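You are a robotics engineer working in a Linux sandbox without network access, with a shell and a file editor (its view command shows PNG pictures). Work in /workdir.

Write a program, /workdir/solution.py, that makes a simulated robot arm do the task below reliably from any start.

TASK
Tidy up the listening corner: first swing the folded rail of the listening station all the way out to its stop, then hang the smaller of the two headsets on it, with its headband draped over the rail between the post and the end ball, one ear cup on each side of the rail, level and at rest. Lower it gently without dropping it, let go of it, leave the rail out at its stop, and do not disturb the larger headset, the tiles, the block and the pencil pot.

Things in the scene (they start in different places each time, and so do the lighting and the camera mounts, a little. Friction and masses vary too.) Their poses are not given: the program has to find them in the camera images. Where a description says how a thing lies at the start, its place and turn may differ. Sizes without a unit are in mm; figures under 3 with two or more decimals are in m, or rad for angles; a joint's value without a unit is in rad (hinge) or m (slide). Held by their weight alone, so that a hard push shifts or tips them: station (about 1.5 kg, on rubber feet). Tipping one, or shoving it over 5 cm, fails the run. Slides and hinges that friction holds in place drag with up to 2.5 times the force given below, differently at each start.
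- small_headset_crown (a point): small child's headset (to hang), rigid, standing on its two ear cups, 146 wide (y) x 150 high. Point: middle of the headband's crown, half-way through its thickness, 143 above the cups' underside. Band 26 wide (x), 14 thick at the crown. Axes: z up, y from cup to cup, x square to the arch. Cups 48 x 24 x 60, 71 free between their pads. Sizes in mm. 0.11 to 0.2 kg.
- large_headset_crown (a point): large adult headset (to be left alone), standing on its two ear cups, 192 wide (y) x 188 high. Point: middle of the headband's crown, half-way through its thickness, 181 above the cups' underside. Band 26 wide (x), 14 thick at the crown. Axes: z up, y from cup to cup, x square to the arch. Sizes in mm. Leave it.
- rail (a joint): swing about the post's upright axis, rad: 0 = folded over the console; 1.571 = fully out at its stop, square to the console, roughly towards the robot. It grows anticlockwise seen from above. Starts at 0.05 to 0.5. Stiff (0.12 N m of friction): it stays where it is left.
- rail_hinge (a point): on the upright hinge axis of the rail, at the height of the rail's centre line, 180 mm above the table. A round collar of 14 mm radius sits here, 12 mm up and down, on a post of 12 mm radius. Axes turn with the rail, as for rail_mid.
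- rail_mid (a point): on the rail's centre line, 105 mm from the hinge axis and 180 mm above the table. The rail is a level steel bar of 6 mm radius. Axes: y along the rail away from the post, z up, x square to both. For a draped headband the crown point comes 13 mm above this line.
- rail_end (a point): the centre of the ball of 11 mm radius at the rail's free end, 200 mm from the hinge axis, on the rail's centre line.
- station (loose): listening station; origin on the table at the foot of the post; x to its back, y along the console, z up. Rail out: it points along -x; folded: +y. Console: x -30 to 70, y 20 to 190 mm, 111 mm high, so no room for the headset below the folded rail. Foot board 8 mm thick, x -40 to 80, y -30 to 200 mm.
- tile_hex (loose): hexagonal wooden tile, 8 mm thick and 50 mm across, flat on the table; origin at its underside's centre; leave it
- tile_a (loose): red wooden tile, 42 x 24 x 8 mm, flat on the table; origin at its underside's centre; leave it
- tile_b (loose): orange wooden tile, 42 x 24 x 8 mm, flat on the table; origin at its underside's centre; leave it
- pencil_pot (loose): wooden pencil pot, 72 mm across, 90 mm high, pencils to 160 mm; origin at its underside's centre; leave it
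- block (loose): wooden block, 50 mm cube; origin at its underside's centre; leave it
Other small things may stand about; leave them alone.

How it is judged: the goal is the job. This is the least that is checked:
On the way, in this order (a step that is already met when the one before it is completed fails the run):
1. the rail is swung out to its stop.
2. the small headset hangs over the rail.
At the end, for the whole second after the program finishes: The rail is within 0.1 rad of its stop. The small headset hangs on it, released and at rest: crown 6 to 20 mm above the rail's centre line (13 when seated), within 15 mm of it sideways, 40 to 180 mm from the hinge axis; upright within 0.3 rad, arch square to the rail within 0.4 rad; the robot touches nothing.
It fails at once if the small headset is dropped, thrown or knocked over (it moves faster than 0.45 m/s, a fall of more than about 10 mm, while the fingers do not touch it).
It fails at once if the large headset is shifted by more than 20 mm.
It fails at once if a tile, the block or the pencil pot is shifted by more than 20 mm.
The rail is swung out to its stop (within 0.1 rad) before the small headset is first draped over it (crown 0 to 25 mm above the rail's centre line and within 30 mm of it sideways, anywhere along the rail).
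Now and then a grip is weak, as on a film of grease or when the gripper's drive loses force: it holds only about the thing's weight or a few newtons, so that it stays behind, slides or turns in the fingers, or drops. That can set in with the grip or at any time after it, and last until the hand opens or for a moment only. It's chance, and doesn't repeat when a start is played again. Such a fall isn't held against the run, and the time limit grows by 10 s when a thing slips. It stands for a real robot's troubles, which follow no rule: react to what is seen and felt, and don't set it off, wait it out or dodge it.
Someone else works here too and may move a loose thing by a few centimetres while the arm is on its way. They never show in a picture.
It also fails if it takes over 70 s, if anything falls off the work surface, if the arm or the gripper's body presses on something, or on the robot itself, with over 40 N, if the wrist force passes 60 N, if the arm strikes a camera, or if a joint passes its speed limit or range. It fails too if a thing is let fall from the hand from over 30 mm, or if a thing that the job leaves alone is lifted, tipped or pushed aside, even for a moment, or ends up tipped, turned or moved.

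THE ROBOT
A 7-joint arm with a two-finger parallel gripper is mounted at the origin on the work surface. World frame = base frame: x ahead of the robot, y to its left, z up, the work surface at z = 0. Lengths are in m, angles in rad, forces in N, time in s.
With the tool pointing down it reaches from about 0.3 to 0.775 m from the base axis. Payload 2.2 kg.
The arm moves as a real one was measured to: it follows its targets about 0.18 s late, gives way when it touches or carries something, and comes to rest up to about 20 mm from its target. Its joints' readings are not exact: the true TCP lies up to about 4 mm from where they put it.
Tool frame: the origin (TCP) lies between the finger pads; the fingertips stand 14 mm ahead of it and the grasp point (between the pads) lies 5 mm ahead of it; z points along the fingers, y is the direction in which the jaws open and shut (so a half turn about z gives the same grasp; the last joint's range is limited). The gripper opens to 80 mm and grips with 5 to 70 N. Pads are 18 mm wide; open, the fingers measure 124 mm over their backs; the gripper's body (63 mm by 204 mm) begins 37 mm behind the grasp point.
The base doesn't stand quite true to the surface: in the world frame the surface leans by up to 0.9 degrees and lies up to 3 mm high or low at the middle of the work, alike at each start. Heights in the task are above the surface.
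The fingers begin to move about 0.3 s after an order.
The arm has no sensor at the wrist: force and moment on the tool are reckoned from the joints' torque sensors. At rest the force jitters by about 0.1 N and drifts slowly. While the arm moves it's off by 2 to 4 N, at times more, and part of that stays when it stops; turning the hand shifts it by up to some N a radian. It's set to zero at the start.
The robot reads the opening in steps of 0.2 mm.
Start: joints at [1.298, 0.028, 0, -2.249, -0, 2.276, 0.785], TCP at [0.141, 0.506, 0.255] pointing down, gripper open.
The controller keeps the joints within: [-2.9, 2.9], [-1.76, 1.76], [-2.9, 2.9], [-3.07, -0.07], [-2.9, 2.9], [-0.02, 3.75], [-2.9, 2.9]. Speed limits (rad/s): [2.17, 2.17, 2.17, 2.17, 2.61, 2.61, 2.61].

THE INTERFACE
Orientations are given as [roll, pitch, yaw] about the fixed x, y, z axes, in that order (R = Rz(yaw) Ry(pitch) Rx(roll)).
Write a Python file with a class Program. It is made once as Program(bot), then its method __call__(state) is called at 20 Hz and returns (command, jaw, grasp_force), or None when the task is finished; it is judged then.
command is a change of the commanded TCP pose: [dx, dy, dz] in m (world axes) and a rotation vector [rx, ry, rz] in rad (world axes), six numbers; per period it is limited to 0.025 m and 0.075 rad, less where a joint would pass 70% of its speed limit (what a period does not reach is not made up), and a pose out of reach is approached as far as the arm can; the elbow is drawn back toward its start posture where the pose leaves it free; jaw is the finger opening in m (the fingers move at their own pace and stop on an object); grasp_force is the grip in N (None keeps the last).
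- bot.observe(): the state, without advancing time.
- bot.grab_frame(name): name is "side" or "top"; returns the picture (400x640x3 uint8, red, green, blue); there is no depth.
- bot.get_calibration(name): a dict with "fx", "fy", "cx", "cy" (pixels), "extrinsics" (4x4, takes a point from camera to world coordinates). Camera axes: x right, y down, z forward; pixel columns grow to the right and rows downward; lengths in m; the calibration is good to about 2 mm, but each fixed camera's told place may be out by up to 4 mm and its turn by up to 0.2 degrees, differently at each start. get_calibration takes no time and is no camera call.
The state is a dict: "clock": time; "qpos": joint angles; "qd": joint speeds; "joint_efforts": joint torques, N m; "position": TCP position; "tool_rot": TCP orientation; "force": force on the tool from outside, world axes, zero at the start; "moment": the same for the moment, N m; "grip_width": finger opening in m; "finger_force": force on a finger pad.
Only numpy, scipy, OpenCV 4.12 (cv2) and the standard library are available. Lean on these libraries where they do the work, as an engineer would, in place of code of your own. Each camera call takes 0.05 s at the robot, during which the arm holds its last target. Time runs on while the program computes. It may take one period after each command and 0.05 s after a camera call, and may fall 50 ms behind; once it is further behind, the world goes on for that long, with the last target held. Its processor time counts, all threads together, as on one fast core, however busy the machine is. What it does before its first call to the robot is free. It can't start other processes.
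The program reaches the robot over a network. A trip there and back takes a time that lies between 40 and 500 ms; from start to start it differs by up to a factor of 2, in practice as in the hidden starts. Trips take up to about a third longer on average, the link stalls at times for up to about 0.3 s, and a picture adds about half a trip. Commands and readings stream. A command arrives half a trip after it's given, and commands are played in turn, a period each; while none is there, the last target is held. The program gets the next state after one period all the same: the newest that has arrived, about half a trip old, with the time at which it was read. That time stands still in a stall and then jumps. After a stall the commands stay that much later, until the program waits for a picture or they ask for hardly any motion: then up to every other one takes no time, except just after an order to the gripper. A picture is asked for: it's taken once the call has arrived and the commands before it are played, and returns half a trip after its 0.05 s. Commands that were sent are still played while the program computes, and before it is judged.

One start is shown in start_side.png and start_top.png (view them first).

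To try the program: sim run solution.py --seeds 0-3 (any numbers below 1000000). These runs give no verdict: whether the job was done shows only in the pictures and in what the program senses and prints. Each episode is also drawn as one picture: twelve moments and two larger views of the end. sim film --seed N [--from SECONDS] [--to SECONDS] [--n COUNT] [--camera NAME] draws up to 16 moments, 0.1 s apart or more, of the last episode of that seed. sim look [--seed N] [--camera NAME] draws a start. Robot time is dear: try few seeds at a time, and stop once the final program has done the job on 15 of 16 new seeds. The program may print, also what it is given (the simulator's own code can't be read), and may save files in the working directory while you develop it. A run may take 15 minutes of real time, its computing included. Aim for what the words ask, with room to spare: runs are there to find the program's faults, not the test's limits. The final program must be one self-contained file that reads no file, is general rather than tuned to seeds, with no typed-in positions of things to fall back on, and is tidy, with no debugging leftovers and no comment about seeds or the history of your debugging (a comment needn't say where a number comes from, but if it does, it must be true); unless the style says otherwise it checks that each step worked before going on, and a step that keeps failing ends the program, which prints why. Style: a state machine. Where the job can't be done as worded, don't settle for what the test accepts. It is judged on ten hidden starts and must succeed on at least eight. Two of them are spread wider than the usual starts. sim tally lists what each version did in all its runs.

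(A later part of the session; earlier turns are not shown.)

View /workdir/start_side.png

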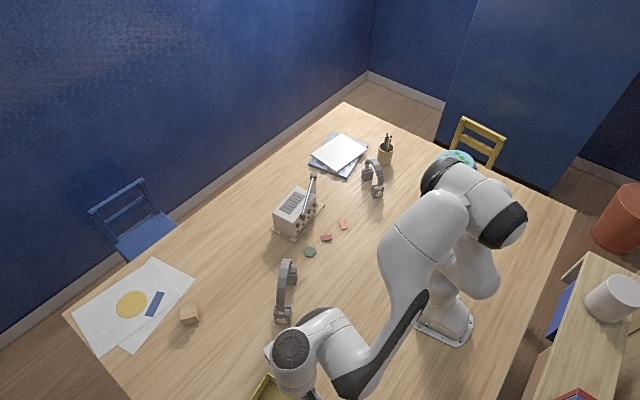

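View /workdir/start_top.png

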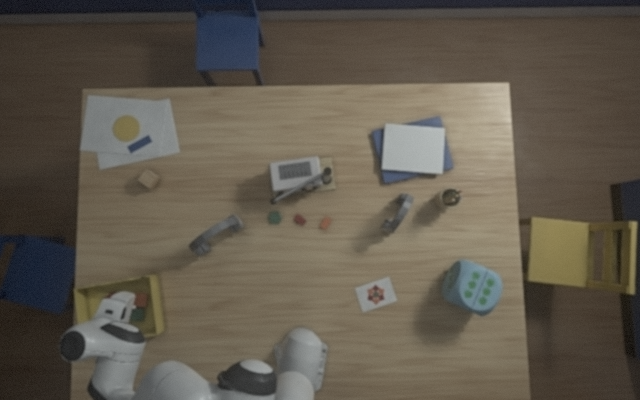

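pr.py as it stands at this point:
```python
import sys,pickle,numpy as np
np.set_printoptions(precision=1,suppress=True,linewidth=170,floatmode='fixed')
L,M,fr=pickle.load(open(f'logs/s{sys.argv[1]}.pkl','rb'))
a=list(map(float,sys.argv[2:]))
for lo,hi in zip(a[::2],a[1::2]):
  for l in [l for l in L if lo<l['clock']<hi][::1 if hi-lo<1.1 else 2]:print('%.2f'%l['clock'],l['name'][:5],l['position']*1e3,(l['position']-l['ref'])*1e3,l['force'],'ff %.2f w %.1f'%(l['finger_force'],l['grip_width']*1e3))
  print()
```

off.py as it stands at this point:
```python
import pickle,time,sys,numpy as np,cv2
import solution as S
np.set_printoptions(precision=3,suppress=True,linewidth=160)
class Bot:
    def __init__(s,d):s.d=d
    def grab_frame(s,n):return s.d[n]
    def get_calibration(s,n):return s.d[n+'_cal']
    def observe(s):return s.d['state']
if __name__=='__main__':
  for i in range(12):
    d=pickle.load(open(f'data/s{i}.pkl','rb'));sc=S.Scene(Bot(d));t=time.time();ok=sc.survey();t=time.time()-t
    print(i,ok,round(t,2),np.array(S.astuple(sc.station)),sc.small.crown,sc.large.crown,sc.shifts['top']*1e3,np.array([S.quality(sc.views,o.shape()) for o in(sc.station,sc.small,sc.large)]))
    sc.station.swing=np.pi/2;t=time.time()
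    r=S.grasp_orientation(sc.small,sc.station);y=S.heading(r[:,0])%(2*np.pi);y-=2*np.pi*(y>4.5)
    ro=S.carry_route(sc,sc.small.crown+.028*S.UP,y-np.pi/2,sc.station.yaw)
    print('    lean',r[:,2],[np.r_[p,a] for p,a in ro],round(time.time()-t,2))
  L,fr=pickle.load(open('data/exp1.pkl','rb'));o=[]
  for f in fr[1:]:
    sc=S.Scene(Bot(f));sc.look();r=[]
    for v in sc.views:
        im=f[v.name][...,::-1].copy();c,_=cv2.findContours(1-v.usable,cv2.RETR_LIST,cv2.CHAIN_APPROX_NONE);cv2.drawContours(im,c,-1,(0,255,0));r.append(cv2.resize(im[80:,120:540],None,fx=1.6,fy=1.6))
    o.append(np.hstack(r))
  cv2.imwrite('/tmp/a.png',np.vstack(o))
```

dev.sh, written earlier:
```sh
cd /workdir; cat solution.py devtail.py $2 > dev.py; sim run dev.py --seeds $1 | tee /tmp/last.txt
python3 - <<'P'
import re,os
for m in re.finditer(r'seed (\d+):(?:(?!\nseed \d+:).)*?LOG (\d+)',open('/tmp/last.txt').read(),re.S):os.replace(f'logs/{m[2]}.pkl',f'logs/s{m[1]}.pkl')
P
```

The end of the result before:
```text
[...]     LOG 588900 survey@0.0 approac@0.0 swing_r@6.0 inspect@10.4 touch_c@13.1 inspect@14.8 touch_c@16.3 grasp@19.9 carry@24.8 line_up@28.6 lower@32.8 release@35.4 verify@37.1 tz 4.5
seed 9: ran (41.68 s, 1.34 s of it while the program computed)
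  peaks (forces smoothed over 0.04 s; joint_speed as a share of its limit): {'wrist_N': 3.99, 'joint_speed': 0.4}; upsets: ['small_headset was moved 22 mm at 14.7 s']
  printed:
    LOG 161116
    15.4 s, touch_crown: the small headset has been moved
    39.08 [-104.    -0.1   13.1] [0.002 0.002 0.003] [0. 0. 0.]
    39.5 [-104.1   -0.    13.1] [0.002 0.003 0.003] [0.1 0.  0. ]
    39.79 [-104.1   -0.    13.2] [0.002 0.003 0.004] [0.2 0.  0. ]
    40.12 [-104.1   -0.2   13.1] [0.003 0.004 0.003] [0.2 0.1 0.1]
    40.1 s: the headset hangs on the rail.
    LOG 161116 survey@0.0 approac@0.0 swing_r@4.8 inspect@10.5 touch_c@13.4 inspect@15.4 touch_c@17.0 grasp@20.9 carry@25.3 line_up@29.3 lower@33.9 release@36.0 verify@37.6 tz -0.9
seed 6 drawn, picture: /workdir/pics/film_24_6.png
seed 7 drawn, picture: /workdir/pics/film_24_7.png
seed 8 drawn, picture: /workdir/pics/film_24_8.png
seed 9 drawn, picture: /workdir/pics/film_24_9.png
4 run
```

```bash
cd /workdir; python3 pr.py 7 21.3 22.35 22.35 22.8; python3 - <<'E'
import pickle,numpy as np,solution as S
from off import Bot
from scipy.spatial.transform import Rotation as Ro
np.set_printoptions(precision=3)
for s in range(10):
  L,M,fr=pickle.load(open(f'logs/s{s}.pkl','rb'))
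  c=[l for l in L if l['name'] in('carry','line_up','lower')]
  print(s,'ff',np.round(np.percentile([l['finger_force'] for l in c],[0,10,50,100]),2),'w',sorted({round(l['grip_width']*1e3,1) for l in c})[-4:])
  if s<6:continue
  f=[f for f in fr if f['name']=='line_up'][-1];r=f['res'];sc=S.Scene(Bot(f));sc.shifts=r['shifts'];sc.look();sc.station=S.Station(*r['station']);sc.large=S.Headset(S.LARGE,*r['large'])
  R=Ro.from_euler('xyz',f['state']['tool_rot']).as_matrix();h=S.Headset(S.SMALL,f['state']['position']+R@f['pre'][0]-r['tz']*S.UP,R@f['pre'][1])
  v=sc.views_of_headset()
  for sp in (S.IN_HAND,(0.005, 0.012, 0.002, 0, .1, 0),(0.005, 0.012, 0.002, 0.1, .1, .1)):
    g=S.refine_headset(v,h,sp);print('   ',f['pre'][0]*1e3,(g.crown-h.crown)@h.rot*1e3,S.rotation_between(h.rot,g.rot),round(S.quality(v,g.shape()),2),[round(float(S.Match(x,g.shape()).seen),2) for x in v])
E
python3 ov.py last 6 7 8 9
```

View /tmp/a.png

```text
21.31 grasp [ 492.4 -260.7  151.8] [ 0.2 -0.1 -0.3] [-0.5 -2.5 -0.2] ff 0.00 w 42.7
21.36 grasp [ 492.4 -260.7  151.8] [ 0.2 -0.1 -0.3] [-0.5 -2.6 -0.2] ff 0.00 w 37.7
21.40 grasp [ 492.4 -260.7  151.8] [ 0.2 -0.1 -0.3] [-0.5 -2.6 -0.2] ff 0.00 w 33.6
21.47 grasp [ 492.4 -260.7  151.8] [ 0.2 -0.1 -0.3] [-0.5 -2.6 -0.2] ff 1.14 w 26.8
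21.51 grasp [ 492.4 -260.7  151.8] [ 0.2 -0.1 -0.3] [-0.5 -2.5 -0.1] ff 44.18 w 25.7
21.56 grasp [ 492.4 -260.7  151.8] [ 0.2 -0.1 -0.3] [-0.5 -2.5 -0.2] ff 44.17 w 25.7
21.62 grasp [ 492.4 -260.7  151.8] [ 0.2 -0.1 -0.3] [-0.5 -2.5 -0.2] ff 44.17 w 25.7
21.67 carry [ 492.4 -260.7  151.8] [ 0.2 -0.1 -1.8] [-0.7 -2.5 -0.6] ff 33.83 w 25.4
21.72 carry [ 492.5 -260.7  151.8] [ 0.2 -0.1 -4.8] [-0.5 -2.4 -0.3] ff 13.75 w 25.9
21.77 carry [ 492.4 -260.7  151.8] [ 0.2 -0.1 -7.8] [-0.3 -2.4 -0.4] ff 12.32 w 25.9
21.82 carry [ 492.4 -260.8  151.8] [  0.2  -0.1 -10.8] [-0.4 -2.4 -0.3] ff 12.16 w 25.9
21.85 carry [ 492.5 -260.8  151.8] [  0.2  -0.1 -13.7] [-0.4 -2.4 -0.7] ff 12.15 w 25.9
21.91 carry [ 492.5 -260.8  151.9] [  0.2  -0.2 -16.7] [-0.3 -2.3 -1.5] ff 12.14 w 25.9
21.97 carry [ 492.8 -261.0  152.2] [  0.5  -0.3 -19.4] [-0.4 -2.5 -1.8] ff 12.14 w 25.9
22.02 carry [ 493.4 -261.3  152.7] [  1.0  -0.6 -21.8] [-0.5 -2.2 -2.1] ff 12.14 w 25.9
22.02 carry [ 493.5 -261.4  152.8] [  1.1  -0.7 -24.7] [-0.4 -2.3 -2.2] ff 12.14 w 25.9
22.02 carry [ 493.5 -261.4  152.8] [  1.1  -0.7 -27.0] [-0.4 -2.3 -2.2] ff 12.14 w 25.9
22.16 carry [ 496.3 -262.6  155.6] [  3.9  -1.9 -24.2] [-0.4 -2.5 -3.5] ff 12.14 w 25.9
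22.22 carry [ 497.4 -263.1  157.3] [  5.0  -2.4 -22.5] [-0.6 -1.7 -3.1] ff 12.14 w 25.9
22.27 carry [ 498.1 -263.3  158.7] [  5.7  -2.6 -21.1] [-0.4 -2.2 -3.1] ff 12.14 w 25.9
22.32 carry [ 498.5 -263.5  160.0] [  6.0  -2.8 -19.8] [-0.4 -2.3 -2.8] ff 12.14 w 25.9

22.37 carry [ 498.7 -263.5  161.4] [  7.3  -3.8 -18.4] [-0.1 -2.7 -2.9] ff 12.14 w 25.7
22.41 carry [ 498.7 -263.5  162.9] [  9.7  -5.8 -16.9] [ 0.6 -2.4 -2.8] ff 12.13 w 25.4
22.47 carry [ 498.9 -263.6  165.2] [ 13.2  -8.8 -14.6] [ 0.6 -2.8 -1.9] ff 0.00 w 18.2
22.51 recov [ 499.0 -263.7  167.0] [ 13.3  -8.9 -14.3] [ 0.5 -2.4 -1.5] ff 0.00 w 10.0
22.57 recov [ 499.1 -263.7  169.3] [ 13.4  -9.0 -15.0] [ 0.4 -2.2 -1.1] ff 0.00 w 3.0
22.62 recov [ 499.0 -263.8  170.8] [ 13.3  -9.0 -18.0] [ 0.7 -2.0 -1.3] ff 0.00 w 0.9
22.65 recov [ 499.0 -263.8  171.6] [ 13.3  -9.0 -23.2] [ 0.9 -1.4 -1.3] ff 0.00 w 0.5
22.71 recov [ 498.8 -263.7  172.4] [ 13.1  -8.9 -29.9] [ 1.3 -1.4 -1.6] ff 0.00 w 0.5
22.77 recov [ 498.6 -263.4  172.8] [ 12.9  -8.6 -38.5] [ 1.5 -1.9 -1.5] ff 0.00 w 0.5

0 ff [13.45 44.57 45.   45.14] w [25.2, 25.4, 25.9]
1 ff [44.85 44.86 44.86 45.11] w [25.4]
2 ff [44.62 44.62 44.62 44.62] w [25.4]
3 ff [44.8  44.81 44.81 44.81] w [25.4]
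4 ff [44.73 44.73 44.73 44.74] w [25.4]
5 ff [44.62 44.63 44.63 44.63] w [25.4]
6 ff [43.67 43.69 43.7  43.77] w [25.7]
    [ 0.055 -0.     8.37 ] [ 5.866  0.869 -0.   ] [0. 0. 0.] 0.48 [0.05, 0.8]
    [ 0.055 -0.     8.37 ] [ 1.597 -2.759 -0.013] [-0.018 -0.15   0.003] 0.58 [0.06, 0.79]
    [ 0.055 -0.     8.37 ] [ 1.033  5.503 -0.668] [-0.089 -0.142 -0.006] 0.6 [0.08, 0.8]
7 ff [ 0.   44.68 44.69 44.69] w [18.2, 25.4, 25.7, 25.9]
    [-0.236  0.     8.877] [0.765 0.591 0.   ] [0. 0. 0.] 0.65 [0.2, 0.65]
    [-0.236  0.     8.877] [ 0.692  0.196 -1.458] [-0.001 -0.006  0.   ] 0.65 [0.2, 0.66]
    [-0.236  0.     8.877] [ 0.167  4.222 -1.34 ] [-0.036 -0.006  0.01 ] 0.67 [0.21, 0.66]
8 ff [44.71 44.72 44.72 44.72] w [25.4]
    [-0.462 -0.     7.787] [-1.558 -3.185 -0.   ] [0. 0. 0.] 0.54 [0.07, 0.78]
    [-0.462 -0.     7.787] [-2.634 -2.965 -0.523] [ 0.002 -0.036 -0.001] 0.56 [0.08, 0.78]
    [-0.462 -0.     7.787] [-2.728  1.329 -0.53 ] [-0.053 -0.042  0.007] 0.58 [0.09, 0.77]
9 ff [44.57 44.58 44.59 44.6 ] w [25.4]
    [1.901 0.    8.114] [ 4.703 11.954 -0.   ] [0. 0. 0.] 0.59 [0.02, 0.86]
    [1.901 0.    8.114] [ 0.511 10.895 -0.366] [ 0.009 -0.069 -0.001] 0.61 [0.03, 0.86]
    [1.901 0.    8.114] [-0.202 11.215 -0.234] [ 0.002 -0.074 -0.014] 0.61 [0.04, 0.86]
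```

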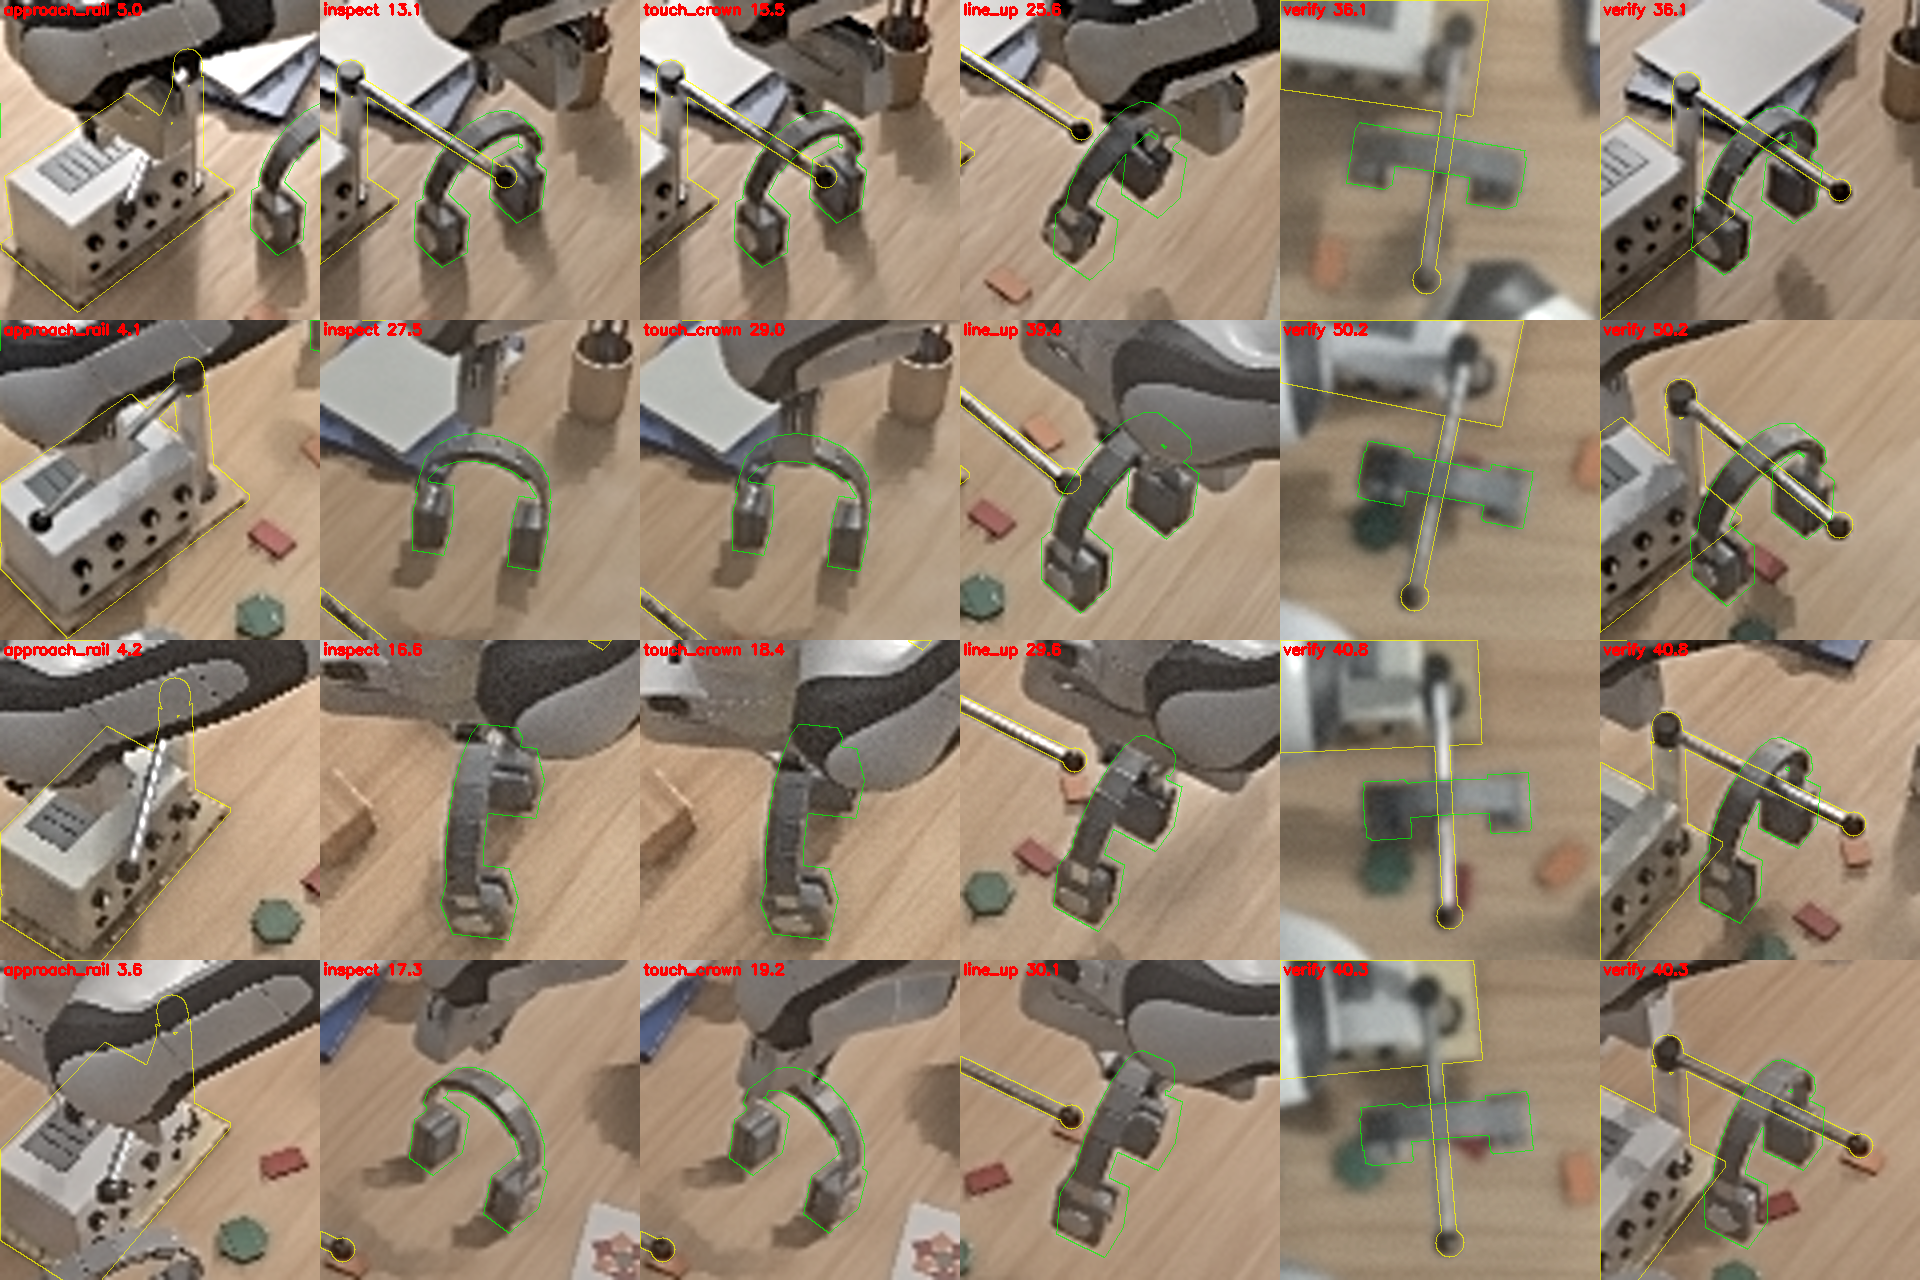

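```bash
cd /workdir; cat > t_look.py <<'E'
def _rep(s,tag,h=None):
    s.scene.look();h=h or s.held();v=s.scene.views_of_headset()
    g=refine_headset(v,h,(.01,.01,.002,.02,.2,.1));print(tag,(g.crown-h.crown)@h.rot*1e3,'world tilt',g.rot[2,:2],'q %.2f'%quality(v,g.shape()),s.arm.state['finger_force'],s.arm.width,s.arm.tcp,s.arm.tcp_rot[:,2])
def _carry(s):
    h=s.held()
    print('standing',s.scene.small.crown)
    yield from s.arm.wait(.3);_rep(s,'closed')
    yield from s.move_held(h.crown+.028*UP,h.rot,.06)
    yield from s.arm.wait(.6);_rep(s,'lifted')
    yield from s.move_held(h.crown+.075*UP+[-.1,-.04,0],h.rot,.2)
    yield from s.arm.wait(.6);_rep(s,'moved')
    s.let_go();yield from s.arm.set_jaw(.04)
    yield from s.arm.wait(.6)
    yield from _P.recover(s)
    return None
_P.carry=_carry
E
bash dev.sh 6 t_look.py | cut -c1-220; python3 ov.py all 6
```

View /tmp/a.png

```text
seed 6: ran (30.68 s, 1.27 s of it while the program computed)
  peaks (forces smoothed over 0.04 s; joint_speed as a share of its limit): {'wrist_N': 3.95, 'joint_speed': 0.34}
  printed:
    LOG 241542
    standing [ 0.4776 -0.2294  0.143 ]
    closed [-6.9516 15.7599 -1.3354] world tilt [-0.2056  0.0248] q 0.46 43.740138500407525 0.025651 [ 0.4797 -0.2302  0.153 ] [-0.1696  0.0499 -0.9843]
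    lifted [ 5.605   1.2474 -0.3696] world tilt [-0.106  -0.0068] q 0.42 43.7790390079158 0.025651 [ 0.4847 -0.2324  0.1709] [-0.1618  0.0471 -0.9857]
    moved [-3.4173  2.4106  0.2048] world tilt [ 0.038  -0.0071] q 0.58 43.77883102054426 0.025651 [ 0.3838 -0.2694  0.2257] [-0.1731  0.0506 -0.9836]
    lying [ 0.5661 -0.3291  0.0206] [[ 0.0011 -0.338   0.9411]
     [ 0.0076 -0.9411 -0.338 ]
     [ 1.      0.0075  0.0015]]
    28.7 s: the headset hangs on the rail.
    LOG 241542 survey@0.0 approac@0.0 swing_r@6.2 inspect@10.9 touch_c@12.6 grasp@17.1 carry@22.1 tz 1.8
seed 6 drawn, picture: /workdir/pics/film_25_6.png
1 run
```

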